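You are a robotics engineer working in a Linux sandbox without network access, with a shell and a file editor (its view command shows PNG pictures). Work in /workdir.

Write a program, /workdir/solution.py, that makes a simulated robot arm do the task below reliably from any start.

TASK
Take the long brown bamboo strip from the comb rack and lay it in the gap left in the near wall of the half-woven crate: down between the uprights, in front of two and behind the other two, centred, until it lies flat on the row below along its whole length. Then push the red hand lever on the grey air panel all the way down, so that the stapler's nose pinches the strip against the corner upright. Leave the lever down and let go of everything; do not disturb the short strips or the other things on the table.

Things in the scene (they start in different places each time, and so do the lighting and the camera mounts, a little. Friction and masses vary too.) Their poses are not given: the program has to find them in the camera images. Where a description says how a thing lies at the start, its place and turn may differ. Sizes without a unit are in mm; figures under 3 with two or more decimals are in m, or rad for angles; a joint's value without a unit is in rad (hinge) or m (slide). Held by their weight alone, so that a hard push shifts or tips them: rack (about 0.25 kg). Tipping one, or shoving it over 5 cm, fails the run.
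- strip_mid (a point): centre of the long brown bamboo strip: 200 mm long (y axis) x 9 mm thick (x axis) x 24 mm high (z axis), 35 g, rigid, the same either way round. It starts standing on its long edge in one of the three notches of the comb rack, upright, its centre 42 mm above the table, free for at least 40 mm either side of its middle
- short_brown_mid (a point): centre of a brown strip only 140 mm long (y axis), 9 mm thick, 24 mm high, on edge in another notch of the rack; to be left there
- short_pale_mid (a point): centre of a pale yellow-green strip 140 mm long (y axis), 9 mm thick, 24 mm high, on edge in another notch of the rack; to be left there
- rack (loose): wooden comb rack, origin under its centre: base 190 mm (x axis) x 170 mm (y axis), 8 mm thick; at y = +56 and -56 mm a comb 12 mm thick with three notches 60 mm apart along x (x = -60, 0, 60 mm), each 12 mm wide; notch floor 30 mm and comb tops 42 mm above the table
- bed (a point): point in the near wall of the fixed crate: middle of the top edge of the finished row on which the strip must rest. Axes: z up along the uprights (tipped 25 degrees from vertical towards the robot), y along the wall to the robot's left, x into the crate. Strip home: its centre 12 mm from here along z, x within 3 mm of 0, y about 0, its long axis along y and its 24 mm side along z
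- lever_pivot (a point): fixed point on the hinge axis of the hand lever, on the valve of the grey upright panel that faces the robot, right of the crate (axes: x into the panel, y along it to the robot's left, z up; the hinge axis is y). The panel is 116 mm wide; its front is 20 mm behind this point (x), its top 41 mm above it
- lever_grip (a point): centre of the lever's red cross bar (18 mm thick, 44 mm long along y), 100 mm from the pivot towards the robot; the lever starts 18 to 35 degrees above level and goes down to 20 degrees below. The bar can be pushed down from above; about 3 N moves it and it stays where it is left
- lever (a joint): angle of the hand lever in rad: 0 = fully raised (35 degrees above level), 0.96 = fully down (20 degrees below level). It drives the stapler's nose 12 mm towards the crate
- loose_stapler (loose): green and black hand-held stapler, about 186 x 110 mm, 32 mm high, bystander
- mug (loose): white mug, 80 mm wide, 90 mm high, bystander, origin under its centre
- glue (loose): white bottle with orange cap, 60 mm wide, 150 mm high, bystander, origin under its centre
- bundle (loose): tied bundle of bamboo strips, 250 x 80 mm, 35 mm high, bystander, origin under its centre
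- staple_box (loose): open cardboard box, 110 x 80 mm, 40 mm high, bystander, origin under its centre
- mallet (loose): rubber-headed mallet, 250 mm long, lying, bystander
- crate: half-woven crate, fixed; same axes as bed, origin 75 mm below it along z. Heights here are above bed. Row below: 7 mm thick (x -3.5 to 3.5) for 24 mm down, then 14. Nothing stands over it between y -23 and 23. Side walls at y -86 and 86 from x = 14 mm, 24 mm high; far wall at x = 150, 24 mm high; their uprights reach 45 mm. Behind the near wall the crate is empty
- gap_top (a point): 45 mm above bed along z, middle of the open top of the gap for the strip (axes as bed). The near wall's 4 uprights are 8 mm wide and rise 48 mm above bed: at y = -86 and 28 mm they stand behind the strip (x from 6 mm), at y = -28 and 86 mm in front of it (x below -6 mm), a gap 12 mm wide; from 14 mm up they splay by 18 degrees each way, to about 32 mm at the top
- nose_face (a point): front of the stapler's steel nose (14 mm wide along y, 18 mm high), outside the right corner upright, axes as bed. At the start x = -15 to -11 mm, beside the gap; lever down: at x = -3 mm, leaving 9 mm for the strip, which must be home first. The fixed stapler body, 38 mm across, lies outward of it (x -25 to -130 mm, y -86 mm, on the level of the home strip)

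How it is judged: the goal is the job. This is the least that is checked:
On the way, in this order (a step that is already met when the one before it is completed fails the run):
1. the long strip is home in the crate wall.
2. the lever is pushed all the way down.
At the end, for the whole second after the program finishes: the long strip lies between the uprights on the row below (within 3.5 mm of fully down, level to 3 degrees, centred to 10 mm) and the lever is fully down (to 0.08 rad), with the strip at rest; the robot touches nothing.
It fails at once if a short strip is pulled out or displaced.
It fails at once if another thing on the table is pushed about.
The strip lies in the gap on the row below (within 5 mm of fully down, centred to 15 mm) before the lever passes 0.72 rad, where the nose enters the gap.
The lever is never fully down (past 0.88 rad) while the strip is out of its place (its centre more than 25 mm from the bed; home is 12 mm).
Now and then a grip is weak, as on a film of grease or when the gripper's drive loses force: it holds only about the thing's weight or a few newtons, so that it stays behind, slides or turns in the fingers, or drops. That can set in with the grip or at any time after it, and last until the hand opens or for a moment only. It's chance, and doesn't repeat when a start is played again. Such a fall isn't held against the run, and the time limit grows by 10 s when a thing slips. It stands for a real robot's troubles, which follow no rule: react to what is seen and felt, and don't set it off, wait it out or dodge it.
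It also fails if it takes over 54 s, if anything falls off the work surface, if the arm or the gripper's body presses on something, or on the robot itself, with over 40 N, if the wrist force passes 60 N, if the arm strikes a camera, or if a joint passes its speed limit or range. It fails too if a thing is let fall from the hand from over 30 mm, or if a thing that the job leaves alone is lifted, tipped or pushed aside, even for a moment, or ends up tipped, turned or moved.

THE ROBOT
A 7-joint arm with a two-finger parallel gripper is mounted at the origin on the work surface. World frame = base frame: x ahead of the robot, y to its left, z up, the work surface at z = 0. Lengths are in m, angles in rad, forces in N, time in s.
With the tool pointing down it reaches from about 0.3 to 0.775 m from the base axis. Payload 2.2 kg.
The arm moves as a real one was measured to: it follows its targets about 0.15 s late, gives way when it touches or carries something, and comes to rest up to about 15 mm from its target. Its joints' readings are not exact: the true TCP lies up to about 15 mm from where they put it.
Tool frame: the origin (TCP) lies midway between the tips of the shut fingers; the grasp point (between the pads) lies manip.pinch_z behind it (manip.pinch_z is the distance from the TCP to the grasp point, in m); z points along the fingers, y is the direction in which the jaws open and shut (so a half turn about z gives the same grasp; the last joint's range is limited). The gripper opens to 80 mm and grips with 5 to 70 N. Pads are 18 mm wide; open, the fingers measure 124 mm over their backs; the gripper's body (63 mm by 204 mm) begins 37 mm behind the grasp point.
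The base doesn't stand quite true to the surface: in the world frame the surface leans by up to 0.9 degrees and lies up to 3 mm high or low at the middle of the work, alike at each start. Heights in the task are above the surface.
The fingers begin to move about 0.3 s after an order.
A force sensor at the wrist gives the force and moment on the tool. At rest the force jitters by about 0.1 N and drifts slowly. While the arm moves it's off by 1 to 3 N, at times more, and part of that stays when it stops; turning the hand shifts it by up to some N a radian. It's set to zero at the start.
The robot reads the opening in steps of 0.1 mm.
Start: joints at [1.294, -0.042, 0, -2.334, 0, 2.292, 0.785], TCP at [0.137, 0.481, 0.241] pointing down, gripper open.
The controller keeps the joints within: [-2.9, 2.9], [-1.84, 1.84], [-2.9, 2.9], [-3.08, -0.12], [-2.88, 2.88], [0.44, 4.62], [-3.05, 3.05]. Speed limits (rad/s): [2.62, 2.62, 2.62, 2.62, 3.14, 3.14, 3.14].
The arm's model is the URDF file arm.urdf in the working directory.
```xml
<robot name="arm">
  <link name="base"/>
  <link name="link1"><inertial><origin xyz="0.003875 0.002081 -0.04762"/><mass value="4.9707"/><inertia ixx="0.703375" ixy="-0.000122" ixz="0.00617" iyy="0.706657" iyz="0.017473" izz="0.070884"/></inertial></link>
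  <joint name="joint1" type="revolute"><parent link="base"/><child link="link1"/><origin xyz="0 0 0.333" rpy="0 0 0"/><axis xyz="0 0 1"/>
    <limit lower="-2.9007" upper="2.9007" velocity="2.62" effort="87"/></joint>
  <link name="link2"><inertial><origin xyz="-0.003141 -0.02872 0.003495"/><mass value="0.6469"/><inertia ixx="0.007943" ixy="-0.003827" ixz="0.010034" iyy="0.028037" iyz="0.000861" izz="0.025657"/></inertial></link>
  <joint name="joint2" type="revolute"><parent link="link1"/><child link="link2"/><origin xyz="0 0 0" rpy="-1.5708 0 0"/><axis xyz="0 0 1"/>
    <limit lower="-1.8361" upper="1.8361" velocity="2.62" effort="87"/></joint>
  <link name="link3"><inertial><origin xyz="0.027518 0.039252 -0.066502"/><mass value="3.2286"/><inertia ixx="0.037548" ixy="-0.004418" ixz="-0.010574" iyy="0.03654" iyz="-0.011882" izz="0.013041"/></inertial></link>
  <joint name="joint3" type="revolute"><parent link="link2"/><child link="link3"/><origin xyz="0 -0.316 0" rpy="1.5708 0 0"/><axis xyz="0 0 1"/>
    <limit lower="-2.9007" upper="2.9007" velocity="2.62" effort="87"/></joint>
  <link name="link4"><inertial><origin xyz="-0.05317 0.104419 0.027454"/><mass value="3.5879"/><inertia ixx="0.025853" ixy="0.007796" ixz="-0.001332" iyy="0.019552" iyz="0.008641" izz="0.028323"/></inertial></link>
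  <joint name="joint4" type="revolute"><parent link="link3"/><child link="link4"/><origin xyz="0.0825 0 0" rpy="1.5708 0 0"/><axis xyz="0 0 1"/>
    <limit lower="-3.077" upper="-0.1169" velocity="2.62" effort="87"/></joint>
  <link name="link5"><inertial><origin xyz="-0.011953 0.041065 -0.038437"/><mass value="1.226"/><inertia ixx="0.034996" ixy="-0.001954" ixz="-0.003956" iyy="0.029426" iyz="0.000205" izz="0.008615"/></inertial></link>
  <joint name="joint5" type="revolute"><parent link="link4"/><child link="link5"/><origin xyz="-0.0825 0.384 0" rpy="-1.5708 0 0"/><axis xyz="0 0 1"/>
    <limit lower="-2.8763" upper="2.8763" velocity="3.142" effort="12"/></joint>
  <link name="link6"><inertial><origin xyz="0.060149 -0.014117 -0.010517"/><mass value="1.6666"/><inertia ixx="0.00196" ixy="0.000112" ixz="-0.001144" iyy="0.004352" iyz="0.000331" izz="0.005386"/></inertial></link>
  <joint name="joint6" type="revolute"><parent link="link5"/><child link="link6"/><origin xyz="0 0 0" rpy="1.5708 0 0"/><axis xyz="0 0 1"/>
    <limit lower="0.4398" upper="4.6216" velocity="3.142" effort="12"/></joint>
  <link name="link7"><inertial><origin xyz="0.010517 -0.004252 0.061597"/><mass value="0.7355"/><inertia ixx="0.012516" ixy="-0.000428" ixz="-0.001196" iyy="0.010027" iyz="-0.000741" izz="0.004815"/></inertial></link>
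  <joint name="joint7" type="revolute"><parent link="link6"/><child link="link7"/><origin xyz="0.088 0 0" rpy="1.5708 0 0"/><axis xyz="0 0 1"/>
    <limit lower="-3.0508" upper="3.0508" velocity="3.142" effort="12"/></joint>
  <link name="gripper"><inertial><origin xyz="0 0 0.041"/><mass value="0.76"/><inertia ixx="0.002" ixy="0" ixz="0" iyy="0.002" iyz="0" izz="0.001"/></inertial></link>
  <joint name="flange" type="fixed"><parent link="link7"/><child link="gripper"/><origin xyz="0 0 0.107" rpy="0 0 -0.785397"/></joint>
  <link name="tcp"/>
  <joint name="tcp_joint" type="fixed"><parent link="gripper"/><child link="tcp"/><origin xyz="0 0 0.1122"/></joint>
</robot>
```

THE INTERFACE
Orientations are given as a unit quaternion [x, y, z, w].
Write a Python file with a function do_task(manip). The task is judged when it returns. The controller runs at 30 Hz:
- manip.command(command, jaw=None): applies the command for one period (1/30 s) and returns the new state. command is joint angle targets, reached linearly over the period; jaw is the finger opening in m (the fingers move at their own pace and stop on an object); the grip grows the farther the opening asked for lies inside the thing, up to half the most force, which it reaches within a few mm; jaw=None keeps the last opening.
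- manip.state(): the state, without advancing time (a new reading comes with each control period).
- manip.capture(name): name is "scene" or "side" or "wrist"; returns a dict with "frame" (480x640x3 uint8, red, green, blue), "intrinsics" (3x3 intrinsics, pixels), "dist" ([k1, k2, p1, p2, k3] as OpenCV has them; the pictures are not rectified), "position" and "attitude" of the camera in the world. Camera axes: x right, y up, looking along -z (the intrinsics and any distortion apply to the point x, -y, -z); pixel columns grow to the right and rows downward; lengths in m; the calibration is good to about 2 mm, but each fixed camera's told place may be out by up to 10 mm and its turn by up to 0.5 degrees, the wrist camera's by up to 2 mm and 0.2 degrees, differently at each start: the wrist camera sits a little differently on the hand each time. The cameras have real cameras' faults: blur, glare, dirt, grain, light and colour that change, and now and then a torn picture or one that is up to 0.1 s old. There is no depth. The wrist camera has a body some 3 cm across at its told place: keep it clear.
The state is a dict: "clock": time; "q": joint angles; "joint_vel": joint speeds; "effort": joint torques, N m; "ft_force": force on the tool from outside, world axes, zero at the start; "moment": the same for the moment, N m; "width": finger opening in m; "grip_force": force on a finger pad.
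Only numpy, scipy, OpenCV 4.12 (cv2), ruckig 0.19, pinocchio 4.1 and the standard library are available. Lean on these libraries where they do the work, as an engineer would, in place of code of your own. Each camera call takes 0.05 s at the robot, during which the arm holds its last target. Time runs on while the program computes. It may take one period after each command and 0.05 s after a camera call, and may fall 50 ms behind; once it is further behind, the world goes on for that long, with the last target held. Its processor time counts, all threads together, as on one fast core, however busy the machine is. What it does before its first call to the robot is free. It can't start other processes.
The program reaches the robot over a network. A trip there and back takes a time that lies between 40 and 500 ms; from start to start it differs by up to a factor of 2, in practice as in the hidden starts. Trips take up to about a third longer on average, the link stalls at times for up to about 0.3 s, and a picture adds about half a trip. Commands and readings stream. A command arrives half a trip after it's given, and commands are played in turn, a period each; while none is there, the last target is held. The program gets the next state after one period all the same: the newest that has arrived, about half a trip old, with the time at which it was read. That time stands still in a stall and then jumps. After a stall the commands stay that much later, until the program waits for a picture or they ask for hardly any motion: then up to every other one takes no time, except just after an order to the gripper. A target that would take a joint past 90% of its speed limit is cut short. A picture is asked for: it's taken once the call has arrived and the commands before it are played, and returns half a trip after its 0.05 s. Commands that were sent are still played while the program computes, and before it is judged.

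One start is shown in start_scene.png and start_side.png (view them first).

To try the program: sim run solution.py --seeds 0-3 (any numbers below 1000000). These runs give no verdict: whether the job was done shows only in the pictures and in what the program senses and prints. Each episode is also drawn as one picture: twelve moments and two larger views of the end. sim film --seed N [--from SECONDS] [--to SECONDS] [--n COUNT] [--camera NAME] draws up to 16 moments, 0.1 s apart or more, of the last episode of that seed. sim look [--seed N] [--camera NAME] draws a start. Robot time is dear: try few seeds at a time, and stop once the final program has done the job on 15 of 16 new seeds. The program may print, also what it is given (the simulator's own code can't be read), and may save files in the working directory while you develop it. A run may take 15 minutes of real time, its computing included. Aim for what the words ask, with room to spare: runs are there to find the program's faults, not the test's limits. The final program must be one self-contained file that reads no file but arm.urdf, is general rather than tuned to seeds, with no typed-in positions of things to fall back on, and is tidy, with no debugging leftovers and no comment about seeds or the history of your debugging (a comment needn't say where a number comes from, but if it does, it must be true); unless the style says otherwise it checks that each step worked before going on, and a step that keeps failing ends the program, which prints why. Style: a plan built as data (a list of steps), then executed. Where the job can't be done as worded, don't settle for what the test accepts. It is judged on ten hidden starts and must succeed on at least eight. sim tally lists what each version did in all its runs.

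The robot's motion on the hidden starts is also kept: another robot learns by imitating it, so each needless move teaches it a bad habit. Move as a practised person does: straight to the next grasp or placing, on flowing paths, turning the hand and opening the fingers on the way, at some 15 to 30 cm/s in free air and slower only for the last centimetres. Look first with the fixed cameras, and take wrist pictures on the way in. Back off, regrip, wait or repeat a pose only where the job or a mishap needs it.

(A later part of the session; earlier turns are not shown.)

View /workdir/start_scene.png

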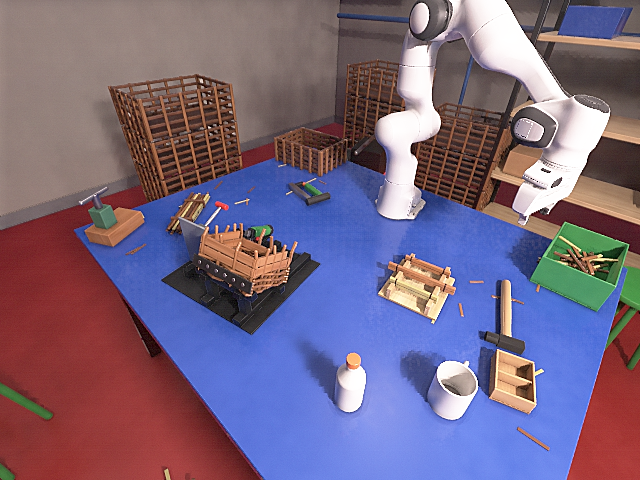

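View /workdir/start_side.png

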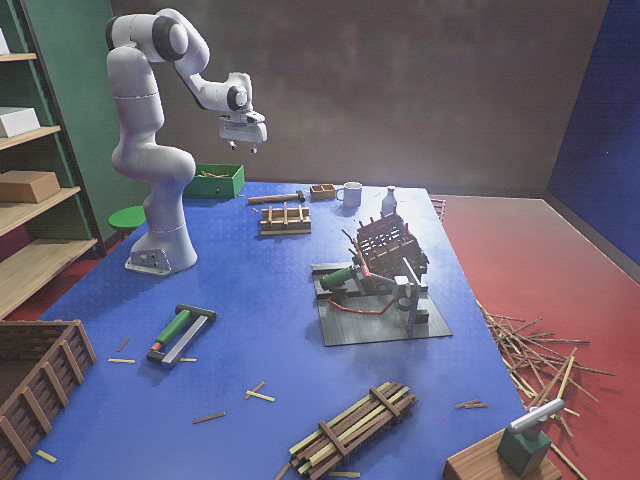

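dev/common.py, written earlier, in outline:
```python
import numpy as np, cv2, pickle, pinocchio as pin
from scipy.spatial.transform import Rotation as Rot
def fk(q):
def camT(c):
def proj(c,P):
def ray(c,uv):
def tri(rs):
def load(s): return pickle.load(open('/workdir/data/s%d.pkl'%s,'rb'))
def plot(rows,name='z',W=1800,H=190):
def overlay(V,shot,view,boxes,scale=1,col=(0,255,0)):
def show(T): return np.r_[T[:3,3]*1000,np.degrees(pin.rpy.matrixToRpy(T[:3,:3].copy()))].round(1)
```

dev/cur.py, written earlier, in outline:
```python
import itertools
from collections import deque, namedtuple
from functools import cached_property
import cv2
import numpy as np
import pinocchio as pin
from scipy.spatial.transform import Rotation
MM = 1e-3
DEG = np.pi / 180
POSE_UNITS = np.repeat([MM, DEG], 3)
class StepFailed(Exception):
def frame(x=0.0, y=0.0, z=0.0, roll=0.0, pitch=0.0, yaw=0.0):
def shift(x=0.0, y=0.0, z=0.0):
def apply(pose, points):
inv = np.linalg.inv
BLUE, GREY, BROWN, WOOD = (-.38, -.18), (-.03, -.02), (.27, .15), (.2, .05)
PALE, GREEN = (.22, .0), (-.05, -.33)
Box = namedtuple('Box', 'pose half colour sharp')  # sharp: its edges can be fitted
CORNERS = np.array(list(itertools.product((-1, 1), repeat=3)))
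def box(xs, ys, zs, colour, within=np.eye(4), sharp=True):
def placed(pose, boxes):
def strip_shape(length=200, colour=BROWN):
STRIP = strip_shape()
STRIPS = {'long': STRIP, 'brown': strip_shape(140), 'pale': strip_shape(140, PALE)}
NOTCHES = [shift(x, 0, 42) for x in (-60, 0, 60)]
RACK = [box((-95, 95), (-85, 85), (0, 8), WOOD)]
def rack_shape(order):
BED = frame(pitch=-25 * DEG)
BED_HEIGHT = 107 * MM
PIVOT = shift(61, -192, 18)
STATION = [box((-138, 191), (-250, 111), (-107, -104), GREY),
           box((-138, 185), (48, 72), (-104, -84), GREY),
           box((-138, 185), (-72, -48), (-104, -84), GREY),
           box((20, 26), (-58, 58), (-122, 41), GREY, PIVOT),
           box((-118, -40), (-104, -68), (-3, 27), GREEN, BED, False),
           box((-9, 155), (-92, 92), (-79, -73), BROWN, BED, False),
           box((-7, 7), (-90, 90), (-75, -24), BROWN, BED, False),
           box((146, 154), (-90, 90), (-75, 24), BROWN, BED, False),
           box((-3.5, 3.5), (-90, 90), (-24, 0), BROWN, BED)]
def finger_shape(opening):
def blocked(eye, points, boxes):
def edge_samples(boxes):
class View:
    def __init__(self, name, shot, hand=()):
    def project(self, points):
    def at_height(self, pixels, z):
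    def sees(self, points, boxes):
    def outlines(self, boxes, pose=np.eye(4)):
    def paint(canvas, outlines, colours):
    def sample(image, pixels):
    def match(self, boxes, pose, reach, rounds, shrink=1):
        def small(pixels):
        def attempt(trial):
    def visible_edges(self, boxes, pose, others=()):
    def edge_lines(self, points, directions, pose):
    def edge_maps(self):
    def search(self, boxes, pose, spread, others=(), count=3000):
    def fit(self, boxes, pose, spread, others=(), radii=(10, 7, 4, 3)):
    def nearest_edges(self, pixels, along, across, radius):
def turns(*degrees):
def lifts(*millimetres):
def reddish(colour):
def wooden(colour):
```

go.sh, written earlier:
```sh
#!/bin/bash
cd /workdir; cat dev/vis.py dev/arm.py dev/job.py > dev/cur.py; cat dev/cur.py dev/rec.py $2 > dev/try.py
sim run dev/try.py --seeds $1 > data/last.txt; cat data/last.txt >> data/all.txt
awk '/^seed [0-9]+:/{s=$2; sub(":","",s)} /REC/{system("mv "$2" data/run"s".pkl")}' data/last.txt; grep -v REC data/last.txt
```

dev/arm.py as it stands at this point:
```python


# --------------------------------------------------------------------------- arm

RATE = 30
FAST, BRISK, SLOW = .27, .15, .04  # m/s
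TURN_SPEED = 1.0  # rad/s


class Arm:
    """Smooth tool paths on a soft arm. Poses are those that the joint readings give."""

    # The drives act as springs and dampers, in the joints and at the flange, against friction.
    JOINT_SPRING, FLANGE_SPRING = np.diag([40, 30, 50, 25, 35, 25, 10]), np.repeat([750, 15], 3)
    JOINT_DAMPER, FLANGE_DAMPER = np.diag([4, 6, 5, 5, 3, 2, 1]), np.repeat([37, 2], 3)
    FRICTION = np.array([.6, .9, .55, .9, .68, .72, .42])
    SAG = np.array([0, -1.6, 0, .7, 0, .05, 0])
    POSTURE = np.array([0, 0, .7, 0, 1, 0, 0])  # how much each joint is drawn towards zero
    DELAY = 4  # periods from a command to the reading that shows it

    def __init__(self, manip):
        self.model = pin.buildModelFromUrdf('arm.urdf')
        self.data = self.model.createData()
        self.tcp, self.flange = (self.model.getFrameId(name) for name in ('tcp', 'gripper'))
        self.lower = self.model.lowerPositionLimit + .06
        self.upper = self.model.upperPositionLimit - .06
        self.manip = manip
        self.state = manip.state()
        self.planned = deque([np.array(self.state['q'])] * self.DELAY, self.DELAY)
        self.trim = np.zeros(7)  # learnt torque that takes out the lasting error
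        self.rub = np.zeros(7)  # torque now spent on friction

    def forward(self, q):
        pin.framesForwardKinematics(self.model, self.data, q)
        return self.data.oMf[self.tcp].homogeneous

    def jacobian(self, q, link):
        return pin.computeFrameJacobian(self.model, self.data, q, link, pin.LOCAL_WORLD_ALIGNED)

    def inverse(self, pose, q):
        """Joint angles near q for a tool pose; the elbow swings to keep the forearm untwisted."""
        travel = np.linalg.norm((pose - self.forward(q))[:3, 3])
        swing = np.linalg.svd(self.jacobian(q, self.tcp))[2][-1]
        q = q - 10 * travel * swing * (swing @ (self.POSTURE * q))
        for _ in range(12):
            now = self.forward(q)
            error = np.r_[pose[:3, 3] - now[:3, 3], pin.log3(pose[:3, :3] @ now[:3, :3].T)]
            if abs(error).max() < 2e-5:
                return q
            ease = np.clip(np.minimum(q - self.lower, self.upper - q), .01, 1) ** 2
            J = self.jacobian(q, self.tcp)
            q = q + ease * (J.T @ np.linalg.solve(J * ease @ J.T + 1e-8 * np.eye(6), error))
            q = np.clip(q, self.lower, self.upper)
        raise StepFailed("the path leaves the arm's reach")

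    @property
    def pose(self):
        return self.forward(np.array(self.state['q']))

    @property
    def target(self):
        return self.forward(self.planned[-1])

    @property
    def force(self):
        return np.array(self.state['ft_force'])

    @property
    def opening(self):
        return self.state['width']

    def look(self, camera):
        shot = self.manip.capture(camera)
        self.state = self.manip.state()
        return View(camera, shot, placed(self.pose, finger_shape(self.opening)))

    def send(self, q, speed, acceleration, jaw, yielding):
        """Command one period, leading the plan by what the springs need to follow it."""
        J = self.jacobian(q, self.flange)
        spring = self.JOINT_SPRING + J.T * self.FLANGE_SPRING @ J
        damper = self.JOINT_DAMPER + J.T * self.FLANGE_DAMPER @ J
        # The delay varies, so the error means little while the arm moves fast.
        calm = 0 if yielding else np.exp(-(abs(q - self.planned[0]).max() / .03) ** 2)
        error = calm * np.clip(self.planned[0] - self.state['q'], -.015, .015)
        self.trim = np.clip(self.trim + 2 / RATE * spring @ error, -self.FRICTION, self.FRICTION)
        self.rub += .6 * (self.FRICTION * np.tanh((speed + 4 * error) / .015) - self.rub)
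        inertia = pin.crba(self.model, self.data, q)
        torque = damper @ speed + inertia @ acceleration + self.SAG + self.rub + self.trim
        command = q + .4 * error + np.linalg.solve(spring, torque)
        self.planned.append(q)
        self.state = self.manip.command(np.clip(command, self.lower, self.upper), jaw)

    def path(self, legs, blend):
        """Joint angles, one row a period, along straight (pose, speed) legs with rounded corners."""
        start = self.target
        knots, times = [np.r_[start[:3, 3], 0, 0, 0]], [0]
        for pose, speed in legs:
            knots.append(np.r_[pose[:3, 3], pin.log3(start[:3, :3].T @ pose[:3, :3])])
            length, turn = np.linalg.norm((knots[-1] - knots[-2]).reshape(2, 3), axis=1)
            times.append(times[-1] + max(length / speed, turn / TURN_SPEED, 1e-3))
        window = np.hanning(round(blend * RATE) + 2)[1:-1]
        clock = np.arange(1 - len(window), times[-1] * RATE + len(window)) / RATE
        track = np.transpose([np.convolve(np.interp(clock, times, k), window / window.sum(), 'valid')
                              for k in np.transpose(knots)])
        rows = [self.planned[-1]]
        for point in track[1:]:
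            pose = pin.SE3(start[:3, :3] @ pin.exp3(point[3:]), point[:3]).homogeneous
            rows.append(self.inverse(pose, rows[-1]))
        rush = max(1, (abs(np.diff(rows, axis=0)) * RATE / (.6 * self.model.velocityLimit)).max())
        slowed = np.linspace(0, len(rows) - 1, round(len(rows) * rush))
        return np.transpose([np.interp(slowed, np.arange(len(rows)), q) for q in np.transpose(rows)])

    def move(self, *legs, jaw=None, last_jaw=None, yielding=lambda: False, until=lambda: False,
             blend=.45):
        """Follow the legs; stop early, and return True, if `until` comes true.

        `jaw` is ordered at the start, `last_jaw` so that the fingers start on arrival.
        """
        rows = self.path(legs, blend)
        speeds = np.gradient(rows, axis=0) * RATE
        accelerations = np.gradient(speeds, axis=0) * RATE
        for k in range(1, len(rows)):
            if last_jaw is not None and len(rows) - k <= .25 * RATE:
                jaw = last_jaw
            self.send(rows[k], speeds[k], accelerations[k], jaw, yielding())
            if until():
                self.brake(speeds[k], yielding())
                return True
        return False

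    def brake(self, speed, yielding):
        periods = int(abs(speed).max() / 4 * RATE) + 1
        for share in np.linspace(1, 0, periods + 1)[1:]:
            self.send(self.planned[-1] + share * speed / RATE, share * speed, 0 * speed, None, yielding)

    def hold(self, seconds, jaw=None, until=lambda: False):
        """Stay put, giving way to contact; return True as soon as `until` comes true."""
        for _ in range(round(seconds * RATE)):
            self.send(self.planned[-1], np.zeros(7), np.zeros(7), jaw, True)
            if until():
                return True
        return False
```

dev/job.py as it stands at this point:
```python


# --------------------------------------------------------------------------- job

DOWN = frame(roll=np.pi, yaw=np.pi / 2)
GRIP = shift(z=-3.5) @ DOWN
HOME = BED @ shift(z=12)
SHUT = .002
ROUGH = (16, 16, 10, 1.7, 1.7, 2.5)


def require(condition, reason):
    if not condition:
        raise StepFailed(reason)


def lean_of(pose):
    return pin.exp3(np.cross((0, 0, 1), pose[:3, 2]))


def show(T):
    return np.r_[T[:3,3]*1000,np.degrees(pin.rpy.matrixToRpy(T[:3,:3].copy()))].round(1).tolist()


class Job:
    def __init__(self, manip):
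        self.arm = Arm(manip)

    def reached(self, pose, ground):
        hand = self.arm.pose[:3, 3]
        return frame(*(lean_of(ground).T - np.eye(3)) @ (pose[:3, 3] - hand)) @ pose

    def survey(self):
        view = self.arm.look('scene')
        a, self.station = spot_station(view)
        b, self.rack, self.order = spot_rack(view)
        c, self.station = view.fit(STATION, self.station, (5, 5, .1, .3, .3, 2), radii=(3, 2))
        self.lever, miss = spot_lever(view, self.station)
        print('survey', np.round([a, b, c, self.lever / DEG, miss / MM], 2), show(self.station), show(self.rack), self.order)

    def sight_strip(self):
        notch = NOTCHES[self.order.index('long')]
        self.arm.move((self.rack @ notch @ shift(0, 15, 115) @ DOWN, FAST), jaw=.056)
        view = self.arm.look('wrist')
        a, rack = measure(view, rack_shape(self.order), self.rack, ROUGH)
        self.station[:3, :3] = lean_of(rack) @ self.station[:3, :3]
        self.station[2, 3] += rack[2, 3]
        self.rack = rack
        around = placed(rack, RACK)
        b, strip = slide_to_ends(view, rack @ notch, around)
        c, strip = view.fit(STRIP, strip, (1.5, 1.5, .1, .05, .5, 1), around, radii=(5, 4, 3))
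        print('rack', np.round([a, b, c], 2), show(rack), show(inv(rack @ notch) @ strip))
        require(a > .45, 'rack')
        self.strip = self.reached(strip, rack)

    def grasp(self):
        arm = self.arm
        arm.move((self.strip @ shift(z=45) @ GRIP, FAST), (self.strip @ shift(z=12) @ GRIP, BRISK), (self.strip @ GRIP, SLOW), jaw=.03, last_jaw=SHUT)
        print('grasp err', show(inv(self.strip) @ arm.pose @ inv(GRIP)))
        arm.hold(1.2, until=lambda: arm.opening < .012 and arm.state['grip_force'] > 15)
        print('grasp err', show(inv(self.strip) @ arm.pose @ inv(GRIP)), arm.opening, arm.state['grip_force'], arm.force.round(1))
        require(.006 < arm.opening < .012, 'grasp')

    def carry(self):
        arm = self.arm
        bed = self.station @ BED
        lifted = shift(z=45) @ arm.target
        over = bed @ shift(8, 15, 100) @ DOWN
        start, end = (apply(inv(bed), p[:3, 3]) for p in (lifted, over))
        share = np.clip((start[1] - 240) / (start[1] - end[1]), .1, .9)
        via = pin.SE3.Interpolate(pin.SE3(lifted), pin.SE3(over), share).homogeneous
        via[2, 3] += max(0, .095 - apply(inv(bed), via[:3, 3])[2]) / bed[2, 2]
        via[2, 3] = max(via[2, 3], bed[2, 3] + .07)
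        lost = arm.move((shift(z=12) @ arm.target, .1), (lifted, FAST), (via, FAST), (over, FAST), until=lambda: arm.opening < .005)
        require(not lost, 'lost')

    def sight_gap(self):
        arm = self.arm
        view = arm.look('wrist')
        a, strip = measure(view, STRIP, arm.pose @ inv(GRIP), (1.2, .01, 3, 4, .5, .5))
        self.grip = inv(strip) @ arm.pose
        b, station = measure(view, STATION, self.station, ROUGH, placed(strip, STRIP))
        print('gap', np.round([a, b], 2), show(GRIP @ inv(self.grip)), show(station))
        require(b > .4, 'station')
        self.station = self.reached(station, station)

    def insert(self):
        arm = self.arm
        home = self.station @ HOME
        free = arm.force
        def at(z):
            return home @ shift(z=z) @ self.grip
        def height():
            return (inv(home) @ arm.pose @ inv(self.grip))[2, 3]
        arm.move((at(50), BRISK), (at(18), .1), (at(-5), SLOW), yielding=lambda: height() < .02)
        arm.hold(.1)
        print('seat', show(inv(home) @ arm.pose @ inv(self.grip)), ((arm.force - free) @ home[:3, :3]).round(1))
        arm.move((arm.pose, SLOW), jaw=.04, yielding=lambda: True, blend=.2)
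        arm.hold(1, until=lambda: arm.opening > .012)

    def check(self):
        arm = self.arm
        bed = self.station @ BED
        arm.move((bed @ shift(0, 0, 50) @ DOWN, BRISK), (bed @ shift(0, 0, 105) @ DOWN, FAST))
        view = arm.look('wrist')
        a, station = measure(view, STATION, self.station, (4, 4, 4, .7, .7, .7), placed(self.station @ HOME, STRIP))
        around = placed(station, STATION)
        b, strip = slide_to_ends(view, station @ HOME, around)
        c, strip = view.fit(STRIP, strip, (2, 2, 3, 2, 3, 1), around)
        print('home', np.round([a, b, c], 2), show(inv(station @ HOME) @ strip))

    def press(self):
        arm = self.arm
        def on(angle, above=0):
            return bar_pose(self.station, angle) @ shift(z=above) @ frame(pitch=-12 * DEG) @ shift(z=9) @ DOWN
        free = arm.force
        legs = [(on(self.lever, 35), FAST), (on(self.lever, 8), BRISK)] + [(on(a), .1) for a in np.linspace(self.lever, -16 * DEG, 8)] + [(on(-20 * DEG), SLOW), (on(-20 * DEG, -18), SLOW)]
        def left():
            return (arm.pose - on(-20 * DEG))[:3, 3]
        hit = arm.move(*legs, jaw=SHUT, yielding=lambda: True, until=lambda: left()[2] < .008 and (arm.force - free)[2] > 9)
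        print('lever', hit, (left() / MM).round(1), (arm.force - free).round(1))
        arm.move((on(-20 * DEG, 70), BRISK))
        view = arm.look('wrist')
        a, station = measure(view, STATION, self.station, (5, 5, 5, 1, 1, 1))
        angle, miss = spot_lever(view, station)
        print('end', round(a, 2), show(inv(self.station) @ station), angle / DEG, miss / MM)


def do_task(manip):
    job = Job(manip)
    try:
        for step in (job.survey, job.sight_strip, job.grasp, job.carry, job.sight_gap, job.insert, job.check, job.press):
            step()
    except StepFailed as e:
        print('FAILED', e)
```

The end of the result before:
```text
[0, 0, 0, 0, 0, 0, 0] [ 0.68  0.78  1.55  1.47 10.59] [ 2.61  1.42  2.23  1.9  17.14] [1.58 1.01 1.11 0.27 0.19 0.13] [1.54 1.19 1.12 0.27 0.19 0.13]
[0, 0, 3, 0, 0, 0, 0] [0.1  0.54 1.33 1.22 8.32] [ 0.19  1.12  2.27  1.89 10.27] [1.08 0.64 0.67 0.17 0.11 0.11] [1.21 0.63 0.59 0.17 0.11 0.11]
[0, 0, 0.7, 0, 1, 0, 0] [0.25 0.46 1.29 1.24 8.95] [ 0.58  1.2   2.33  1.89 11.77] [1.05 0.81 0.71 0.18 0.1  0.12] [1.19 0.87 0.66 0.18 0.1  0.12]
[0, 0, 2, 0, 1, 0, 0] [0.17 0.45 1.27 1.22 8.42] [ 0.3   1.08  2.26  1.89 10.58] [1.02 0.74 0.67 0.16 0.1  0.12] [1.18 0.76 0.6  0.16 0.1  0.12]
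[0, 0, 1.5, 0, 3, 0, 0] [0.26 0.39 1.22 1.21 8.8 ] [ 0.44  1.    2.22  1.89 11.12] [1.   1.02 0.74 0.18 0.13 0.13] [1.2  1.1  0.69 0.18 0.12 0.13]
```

```bash
cd /workdir/dev; python3 - <<'E'
s=open('arm.py').read()
s=s.replace("[0, 0, .7, 0, 1, 0, 0]","[0, 0, 3, 0, 1, 0, 0]")
open('arm.py','w').write(s)
s=open('job.py').read()
s=s.replace("(1.2, .01, 3, 4, .5, .5))\n        self.grip = inv(strip) @ arm.pose","(.7, .01, 2.5, 3, .2, .2))\n        self.grip = GRIP").replace("show(GRIP @ inv(self.grip))","show(GRIP @ inv(arm.pose) @ strip)")
s=s.replace("frame(*(lean_of","frame(*.7 * (lean_of")
s=s.replace("[(on(self.lever, 35), FAST), (on(self.lever, 8), BRISK)] + [(on(a), .1) for a in np.linspace(self.lever, -16 * DEG, 8)] + [(on(-20 * DEG), SLOW), (on(-20 * DEG, -18), SLOW)]","[(on(self.lever, 40), FAST), (on(self.lever, 10), BRISK), (on(self.lever), SLOW), (on(self.lever - 2 * DEG), SLOW)] + [(on(a), .12) for a in np.linspace(self.lever - 4 * DEG, -15 * DEG, 8)] + [(on(-20 * DEG), SLOW), (on(-20 * DEG, -18), .03)]").replace("[2] > 9","[2] > 8")
s=s.replace("bed @ shift(0, 0, 105)","bed @ shift(0, 6, 110)")
open('job.py','w').write(s)
E
./go.sh 2-9 | cut -c1-190 | sed 's/peaks.*limit)//'
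```

```text
seed 2: ran (14.98 s, 0.39 s of it while the program computed)
  : {'wrist_N': 19.43, 'joint_speed': 0.37}
  printed:
    survey [ 0.84  0.82  0.75 19.    0.54] [652.2, -33.2, 107.0, 0.0, -0.1, -11.8] [572.0, 363.4, -0.0, 0.0, 0.0, -21.0] ('long', 'pale', 'brown')
    rack [0.61 0.89 0.82] [592.1, 355.1, 19.0, 2.4, -1.9, -21.4] [0.3, -0.1, 0.0, -0.0, -0.1, 0.1]
    grasp err [0.2, 0.1, -2.0, -0.1, 0.0, 0.1]
    grasp err [0.2, 0.1, -1.9, -0.1, 0.1, 0.1] 0.008778000000000001 32.719804644584656 [-0.7 -0.3  0. ]
    gap [0.14 0.6 ] [5.1, 0.0, -8.2, -3.3, -1.2, 0.5] [663.8, -50.8, 116.4, 0.2, -2.9, -11.6]
    seat [0.3, 0.6, 5.0, 0.1, -0.1, -0.1] [-4.1  0.8 15.2]
    home [0.53 0.63 0.96] [-0.6, 1.4, 0.1, -0.6, -5.1, -0.1]
    lever True [-4.   0.4  3.8] [-14.4   5.   12.1]
    end 0.3 [-1.7, -10.5, -7.1, -1.1, -1.0, -0.7] -26.5 1.7737412572765687
seed 3: ran (15.46 s, 0.35 s of it while the program computed)
  : {'wrist_N': 18.74, 'joint_speed': 0.61}
  printed:
    survey [ 0.77  0.88  0.68 26.5   1.4 ] [589.1, -86.2, 107.0, 0.1, -0.0, 2.2] [521.6, 166.6, 0.0, 0.0, 0.0, -21.0] ('pale', 'long', 'brown')
    rack [0.63 0.8  0.73] [536.9, 164.3, 14.4, 1.1, -1.8, -20.8] [-0.1, -6.3, -0.0, 0.0, -0.2, 0.0]
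    grasp err [0.2, -0.1, -1.9, -0.1, 0.1, 0.2]
    grasp err [0.3, -0.2, -2.0, -0.1, 0.1, 0.2] 0.008778000000000001 32.39683449268341 [-0.6 -0.   1.1]
    gap [0.56 0.63] [2.8, -0.0, -5.9, -1.0, -1.5, 0.2] [597.0, -96.6, 115.1, -0.9, -2.6, 1.9]
    seat [1.7, -0.4, 5.8, 0.2, -0.2, -0.0] [-5.1  0.7 17.9]
    home [0.53 0.89 0.99] [-0.8, 0.1, -0.3, -0.9, -4.1, 0.1]
    lever True [-2.6 -0.4  0.1] [-11.1   5.7   9.9]
    end 0.62 [-4.2, -2.0, -11.1, -1.5, 0.2, 0.8] -20.0 1.2805616775795823
seed 4: ran (15.31 s, 0.46 s of it while the program computed)
  : {'wrist_N': 18.96, 'joint_speed': 0.49}
  printed:
    survey [ 0.78  0.89  0.75 34.5   5.4 ] [549.2, -208.6, 107.0, 0.0, -0.0, -12.1] [358.4, 250.2, 0.0, 0.0, 0.0, -23.0] ('long', 'brown', 'pale')
    rack [0.57 0.41 0.78] [388.4, 261.4, 12.8, 2.4, -0.7, -23.1] [0.2, 1.1, 0.0, -0.0, -0.2, 0.1]
    grasp err [0.1, 0.1, -1.0, -0.1, -0.0, 0.0]
    grasp err [-0.0, 0.0, -1.3, -0.1, -0.0, -0.1] 0.008778000000000001 32.68594980239868 [-0.1  0.6  0.2]
    gap [0.54 0.56] [-2.3, 0.0, 10.4, 1.2, 0.2, 1.2] [562.9, -212.4, 110.5, -1.3, -2.2, -12.3]
    seat [0.6, -0.5, 6.6, 0.2, 0.0, 0.0] [-3.4  0.5 18. ]
    home [0.57 0.66 0.98] [-0.9, 0.7, 0.9, -1.2, -4.1, -0.1]
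    lever True [-3.9  2.   0.9] [-10.8   8.4  15. ]
    end 0.53 [-7.3, -2.1, -11.7, -1.2, -0.7, 1.0] -19.5 2.34423079401932
seed 5: ran (14.49 s, 0.39 s of it while the program computed)
  : {'wrist_N': 17.41, 'joint_speed': 0.57}
  printed:
    survey [ 0.81  0.96  0.77 21.    3.17] [629.7, -99.9, 107.0, 0.1, -0.1, -6.2] [407.3, 130.2, 0.0, 0.0, 0.0, -45.0] ('brown', 'long', 'pale')
    rack [0.62 0.44 0.75] [428.1, 137.0, 10.5, 2.7, -1.0, -46.1] [0.1, 8.6, 0.0, -0.0, -0.2, 0.1]
    grasp err [0.3, 0.1, -0.4, -0.1, -0.1, -0.1]
    grasp err [-0.0, 0.2, -0.4, -0.1, -0.0, -0.0] 0.008778000000000001 34.981534481048584 [ 0.5 -0.1  0. ]
    gap [0.53 0.64] [-3.5, -0.0, 14.0, 0.4, -0.1, 0.3] [639.6, -96.7, 113.8, -0.6, -1.9, -6.0]
    seat [-1.3, -0.4, 7.7, 0.0, 0.2, -0.1] [-5.1 -0.2 16.7]
    home [0.6  0.86 0.98] [-0.0, 0.7, 0.3, -1.1, -3.8, -0.1]
    lever True [-3.7  1.   2.3] [-13.1   6.4  13.6]
    end 0.46 [-1.0, -5.1, -11.1, -1.4, 0.1, -0.5] -19.0 0.15406516019236083
seed 6: ran (15.44 s, 0.42 s of it while the program computed)
  : {'wrist_N': 18.09, 'joint_speed': 0.31}
  printed:
    survey [ 0.84  0.87  0.75 21.    1.79] [643.8, -40.4, 107.0, 0.0, -0.1, -3.7] [566.8, 337.5, -0.0, 0.0, -0.0, 19.0] ('long', 'pale', 'brown')
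    rack [0.61 0.68 0.7 ] [583.5, 342.1, 19.5, 0.5, -2.1, 18.6] [0.1, -0.0, -0.0, 0.0, -0.2, 0.0]
    grasp err [-0.1, 0.1, -1.7, -0.0, 0.1, -0.0]
    grasp err [-0.1, 0.3, -1.7, -0.0, 0.1, -0.0] 0.008778000000000001 35.014411211013794 [-0.2  0.2 -0. ]
    gap [0.31 0.64] [-0.5, -0.0, 7.1, -2.4, -0.2, -0.4] [647.9, -45.4, 118.5, -0.4, -2.9, -3.8]
    seat [0.6, -0.3, 3.8, -0.1, -0.1, 0.2] [-2.3 -0.7 11.9]
    home [0.59 0.74 0.81] [-2.1, 0.5, 0.8, -0.5, 1.3, -0.1]
    lever True [-2.  -0.1 -0.5] [-8.8  2.4 10.8]
    end 0.43 [-2.4, -3.4, -12.6, -2.0, -0.0, 0.5] -20.5 1.4010033704728675
seed 7: ran (15.47 s, 0.42 s of it while the program computed)
  : {'wrist_N': 20.55, 'joint_speed': 0.39}
  printed:
    survey [ 0.82  0.95  0.78 22.5   3.41] [580.8, -136.8, 107.0, 0.0, -0.0, -8.0] [460.4, 183.4, 0.0, 0.0, 0.0, -4.0] ('pale', 'long', 'brown')
    rack [0.64 0.42 0.75] [488.7, 179.0, 13.5, 0.7, -2.2, -3.7] [-0.1, -0.8, -0.0, 0.0, -0.2, -0.1]
    grasp err [0.0, 0.2, -0.7, -0.0, 0.0, 0.2]
    grasp err [0.1, -0.1, -0.7, -0.0, 0.0, 0.2] 0.008778000000000001 34.992823004722595 [-0.3 -0.1  0. ]
    gap [0.36 0.55] [5.9, 0.0, -11.1, -2.0, -0.1, 0.1] [599.4, -148.4, 113.0, -0.9, -2.2, -7.8]
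    seat [0.2, -0.2, 8.5, 0.0, -0.0, -0.3] [-4.4  0.3 18.7]
    home [0.61 0.66 0.94] [-0.7, 1.5, 0.3, -0.8, -3.4, -0.2]
    lever True [-2.9  0.7  2. ] [-7.5  4.3  9.5]
    end 0.38 [-5.9, -4.3, -7.9, -1.0, -0.4, 0.3] -19.5 0.19053025417346653
seed 8: ran (15.4 s, 0.35 s of it while the program computed)
  : {'wrist_N': 19.95, 'joint_speed': 0.49}
  printed:
    survey [ 0.81  0.84  0.68 28.5   1.84] [613.9, 46.5, 107.0, 0.0, -0.0, 8.1] [527.3, 299.8, -0.0, 0.0, 0.0, -13.0] ('pale', 'long', 'brown')
    rack [0.69 0.74 0.77] [538.6, 299.7, 16.6, 1.2, -2.1, -13.6] [0.1, -0.5, -0.0, 0.0, -0.1, -0.0]
    grasp err [0.2, 0.2, -1.9, -0.1, 0.1, 0.1]
    grasp err [0.4, -0.0, -1.9, -0.1, 0.1, 0.0] 0.008778000000000001 32.47119963169098 [-1.4 -0.4  0.8]
    gap [0.38 0.59] [5.6, 0.0, -11.1, -1.0, -1.0, 0.0] [621.7, 44.2, 117.8, -0.3, -3.2, 7.9]
    seat [1.6, -0.6, 4.9, -0.0, -0.1, -0.0] [-3.3 -1.2 15. ]
    home [0.56 0.71 0.98] [-0.4, 0.4, 0.8, -1.1, -5.2, -0.0]
    lever True [-4.9 -0.4  1.5] [-13.7   2.5   9.8]
    end 0.48 [-1.4, -3.4, -4.0, -1.0, 0.3, 0.5] -21.0 1.08850904792923
seed 9: ran (14.7 s, 0.38 s of it while the program computed)
  : {'wrist_N': 17.52, 'joint_speed': 0.37}
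  printed:
    survey [ 0.87  0.88  0.71 18.5   1.69] [624.9, -56.0, 107.0, 0.0, -0.0, 7.5] [425.3, 294.4, 0.0, 0.0, -0.0, 30.0] ('brown', 'pale', 'long')
    rack [0.66 0.82 0.63] [449.9, 292.0, 13.7, 0.2, -2.0, 29.8] [-0.5, 0.1, -0.0, -0.0, -0.2, 0.3]
    grasp err [-0.2, -0.0, 0.1, -0.1, 0.1, 0.1]
    grasp err [-0.2, -0.1, 0.1, -0.1, 0.1, 0.1] 0.008778000000000001 32.30171620845795 [-2.1 -1.2  0.5]
    gap [0.82 0.59] [1.4, -0.1, -0.5, -2.2, -0.5, -0.4] [641.3, -70.4, 116.8, -1.0, -2.5, 7.7]
    seat [0.4, -0.2, 6.0, 0.1, -0.0, -0.1] [-3.7  0.8 16.3]
    home [0.56 0.73 0.98] [-0.4, 0.4, -0.6, -0.8, -4.5, -0.1]
    lever True [-3.1 -0.1 -0.6] [-10.2   3.3   9.4]
    end 0.32 [-1.0, -1.6, -10.6, -1.6, 0.2, -0.2] -20.0 0.6668464031739191
seed 2 drawn, picture: /workdir/pics/film_31_2.png
seed 3 drawn, picture: /workdir/pics/film_31_3.png
seed 4 drawn, picture: /workdir/pics/film_31_4.png
seed 5 drawn, picture: /workdir/pics/film_31_5.png
seed 6 drawn, picture: /workdir/pics/film_31_6.png
seed 7 drawn, picture: /workdir/pics/film_31_7.png
seed 8 drawn, picture: /workdir/pics/film_31_8.png
seed 9 drawn, picture: /workdir/pics/film_31_9.png
8 run
```

```bash
cd /workdir/dev; cat > x1.py <<'E'

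_hold = Arm.hold
def _h(self, *a, **k):
    r = _hold(self, *a, **k); self.look('wrist'); return r
Arm.hold = _h
E
./go.sh 7 dev/x1.py | grep -E "seat|gap|grasp"; cat > t4.py <<'E'
from common import *
import cur as V
log,pics=pickle.load(open('../data/run7.pkl','rb'))
R=V.frame(.4887,.179,.0135,*np.radians([.7,-2.2,-3.7]));S=V.frame(.5994,-.1484,.113,*np.radians([-.9,-2.2,-7.8]));o=('pale','long','brown');ims=[]
for i,p in enumerate(pics[1:7]):
    H=fk(p['s']['q']);v=V.View('wrist',p,V.placed(H,V.finger_shape(p['s']['width'])))
    sh,P=(V.rack_shape(o),R) if i<2 else (V.STATION,S)
    oth=V.placed(H@V.inv(V.GRIP),V.STRIP) if i in(2,3,4) else []
    sc,P=V.measure(v,sh,P,(4,4,5,.5,.5,.5),oth);print(i,round(sc,2),show(P),show(V.inv(P@(V.NOTCHES[1] if i<2 else V.HOME))@H@V.inv(V.GRIP)),show(V.inv(H)@v.pose),p['s']['ft_force'],p['s']['moment'])
    ims.append(overlay(V,p,v,V.placed(P,sh)+oth,1))
montage(ims,3)
E
python3 t4.py
```

View /workdir/pics/z.png

```text
    grasp err [-0.0, 0.2, -0.7, -0.0, 0.0, 0.2]
    grasp err [0.1, -0.1, -0.7, -0.0, 0.0, 0.2] 0.008778000000000001 34.99094009399414 [-0.2 -0.1  0.3]
    gap [0.35 0.55] [4.2, 0.0, -11.1, -3.5, -1.3, -0.5] [598.9, -148.0, 114.7, -1.1, -2.6, -7.8]
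    seat [0.8, -0.2, 11.1, 0.0, -0.1, -0.2] [-4.5  0.2 21.8]
0 0.66 [488.8 178.9  13.4   0.6  -2.3  -3.7] [-20.6  18.6 106.1  -0.8   2.3  -0.1] [ 81.  -18.2 -92.1 -21.8  -0.   89.9] [-0.3996  0.0452  0.2044] [-0.0385 -0.0044  0.0083]
1 0.6 [485.6 179.9  12.    0.9  -1.7  -3.6] [ 0.2 -2.4  0.4 -0.2 -0.7  0.1] [ 80.9 -17.1 -92.  -21.7  -0.   90. ] [-0.1813 -0.1423  0.3145] [-0.0857  0.048   0.0044]
2 0.59 [ 598.6 -148.4  114.1   -0.9   -2.5   -7.9] [ -6.8  20.  106.2   1.6   0.7  -0.8] [ 81.1 -17.2 -92.1 -21.7  -0.   89.9] [-0.0995  0.1894 -0.2903] [0.0118 0.7178 0.0225]
3 0.66 [ 593.3 -145.3  116.5   -0.7   -2.    -7.8] [ 1.3 -0.6  6.4 -0.3 -0.6  0. ] [ 80.9 -17.1 -92.  -21.7  -0.   90. ] [-13.9518   2.6147  16.9868] [0.5642 1.8026 0.0959]
4 0.69 [ 593.3 -145.4  116.8   -0.6   -1.7   -7.9] [-0.9 -0.4  5.6 -0.4 -0.7  0.1] [ 80.9 -17.1 -92.  -21.7  -0.   90. ] [-0.2767  0.0931 -0.1142] [0.0536 0.6839 0.008 ]
5 0.53 [ 596.7 -147.5  117.1   -0.8   -3.5   -8. ] [-1.1  7.3 99.6 -0.2  0.8  0.3] [ 80.5 -15.9 -91.2 -21.8   0.1  90. ] [-0.7564 -0.5361  0.4337] [0.0543 0.7215 0.0123]
```

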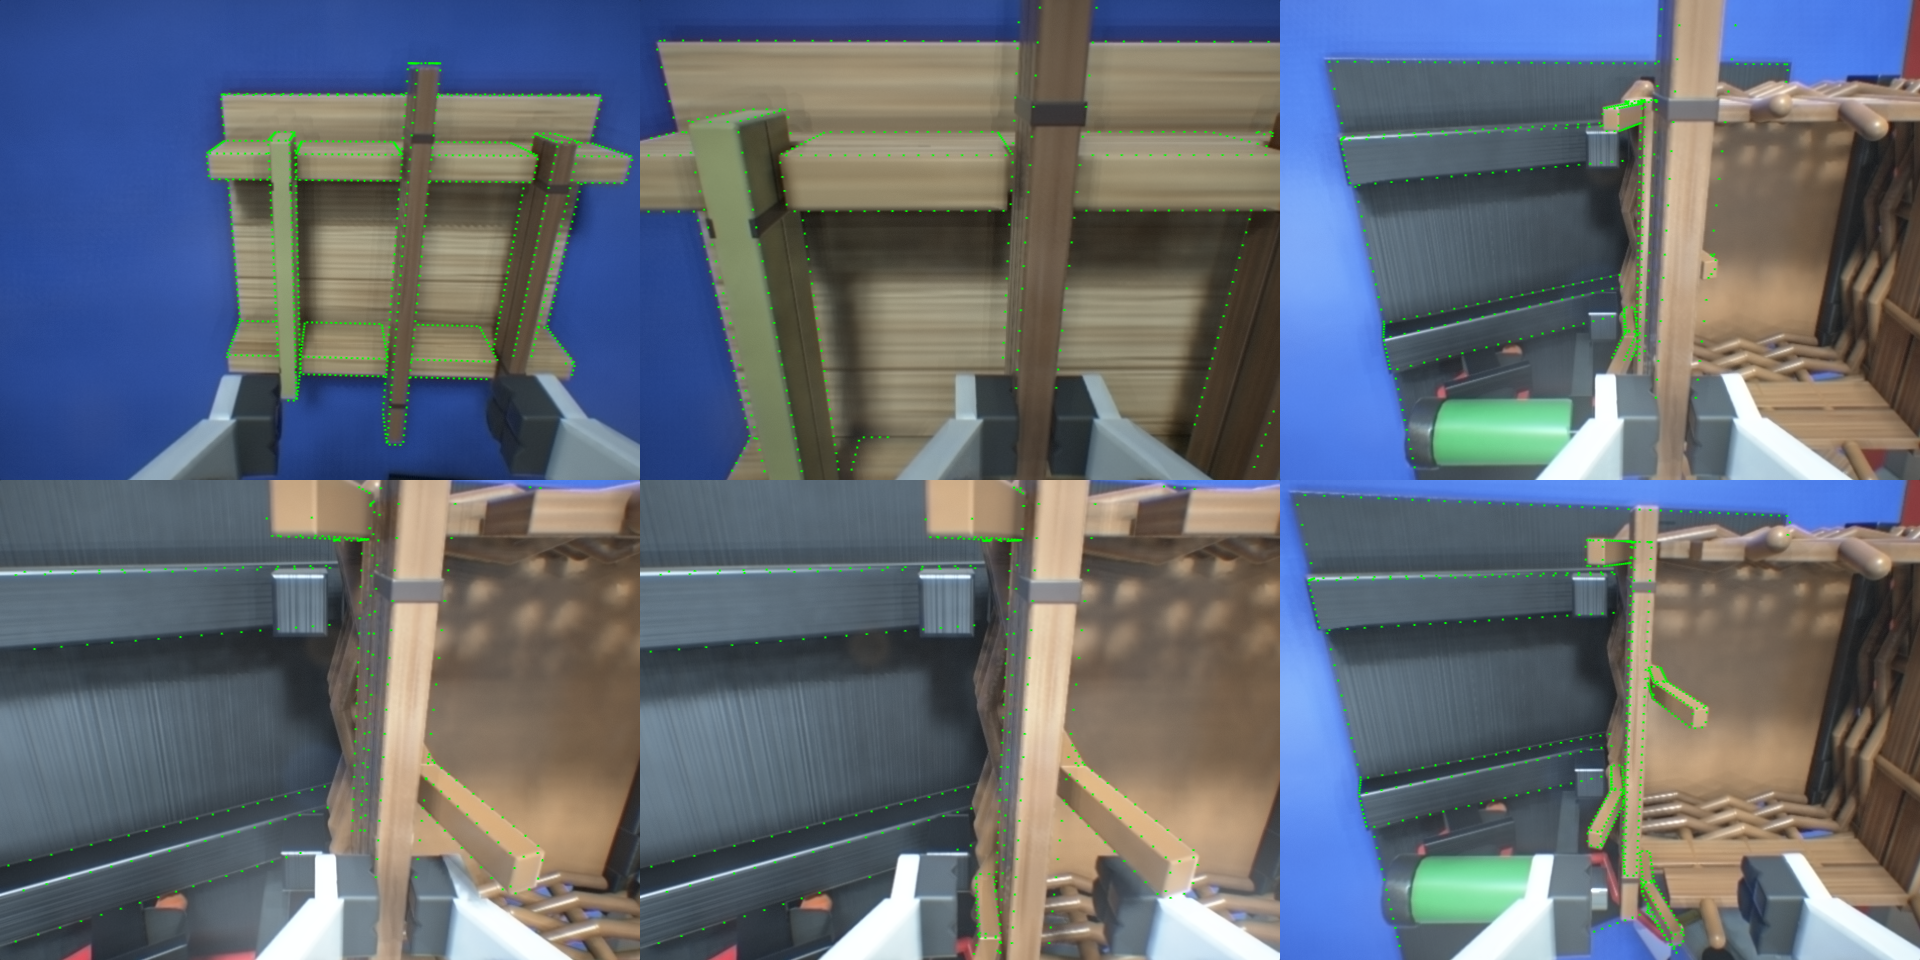

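```bash
cd /workdir/dev; sim film --seed 7 --from 4.0 --to 8.5 --n 16 --camera wrist | tee /tmp/o; cp $(grep -o '/workdir/pics/[^ ]*png' /tmp/o) ../pics/y.png; cat > t5.py <<'E'
from common import *
log,pics=pickle.load(open('../data/run7.pkl','rb'))
montage([cv2.resize(p['frame'][:,310:490,::-1],None,fx=2,fy=2,interpolation=cv2.INTER_CUBIC) for p in pics[2:6]],4)
for l in log[pics[2]['k']-4:pics[3]['k']:3]:print(round(l[1]['clock'],2),l[1]['width'],round(l[1]['grip_force'],1),l[1]['ft_force'].round(1),fk(l[1]['q'])[2,3].round(4))
E
python3 t5.py
```

View /workdir/pics/y.png

View /workdir/pics/z.png

```text
picture: /workdir/dev/pics/part_0_7.png
4.16 0.016758000000000002 0.0 [-0.2 -0.2  0.1] 0.0508
4.26 0.008778000000000001 35.0 [-0.2 -0.1 -0.1] 0.0508
4.49 0.008778000000000001 35.0 [ 0.  -0.1  0.2] 0.0508
4.59 0.008778000000000001 35.0 [-0.1 -0.1 -0.3] 0.0508
4.69 0.008778000000000001 35.0 [-0.8 -0.3 -1.2] 0.052
4.79 0.008778000000000001 35.0 [-1.6  0.6 -1.6] 0.0577
4.89 0.008778000000000001 35.0 [-1.6 -0.  -2.2] 0.0723
4.99 0.009006 3.4 [0.1 1.2 0.1] 0.0953
5.09 0.008664 35.0 [-0.3  1.2 -0.5] 0.1221
5.19 0.008664 35.0 [ 0.2 -0.8 -0.1] 0.1487
5.29 0.008664 35.0 [-1.1  0.1 -0.2] 0.1715
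5.39 0.008664 35.0 [0.4 0.7 0.5] 0.1865
5.49 0.008664 35.0 [-0.   1.3  0. ] 0.1934
5.59 0.008664 35.0 [ 0.8  0.9 -2.5] 0.196
5.69 0.008664 35.0 [ 0.4 -0.5 -2.1] 0.1975
5.79 0.008664 35.0 [-0.9 -0.1 -0.4] 0.1993
5.89 0.008664 35.0 [-0.5  0.7 -0.3] 0.2016
5.99 0.008664 35.0 [-0.8 -0.5 -0.5] 0.2046
6.09 0.008664 35.0 [ 0.2 -0.5 -0.4] 0.2076
6.19 0.008664 35.0 [-0.4 -0.3 -0.3] 0.2099
6.29 0.008664 35.0 [-1.6 -0.8  0.9] 0.2118
6.39 0.008664 35.0 [ 0.2 -1.3 -0.2] 0.2127
cp: missing destination file operand after '../pics/y.png'
Try 'cp --help' for more information.
```

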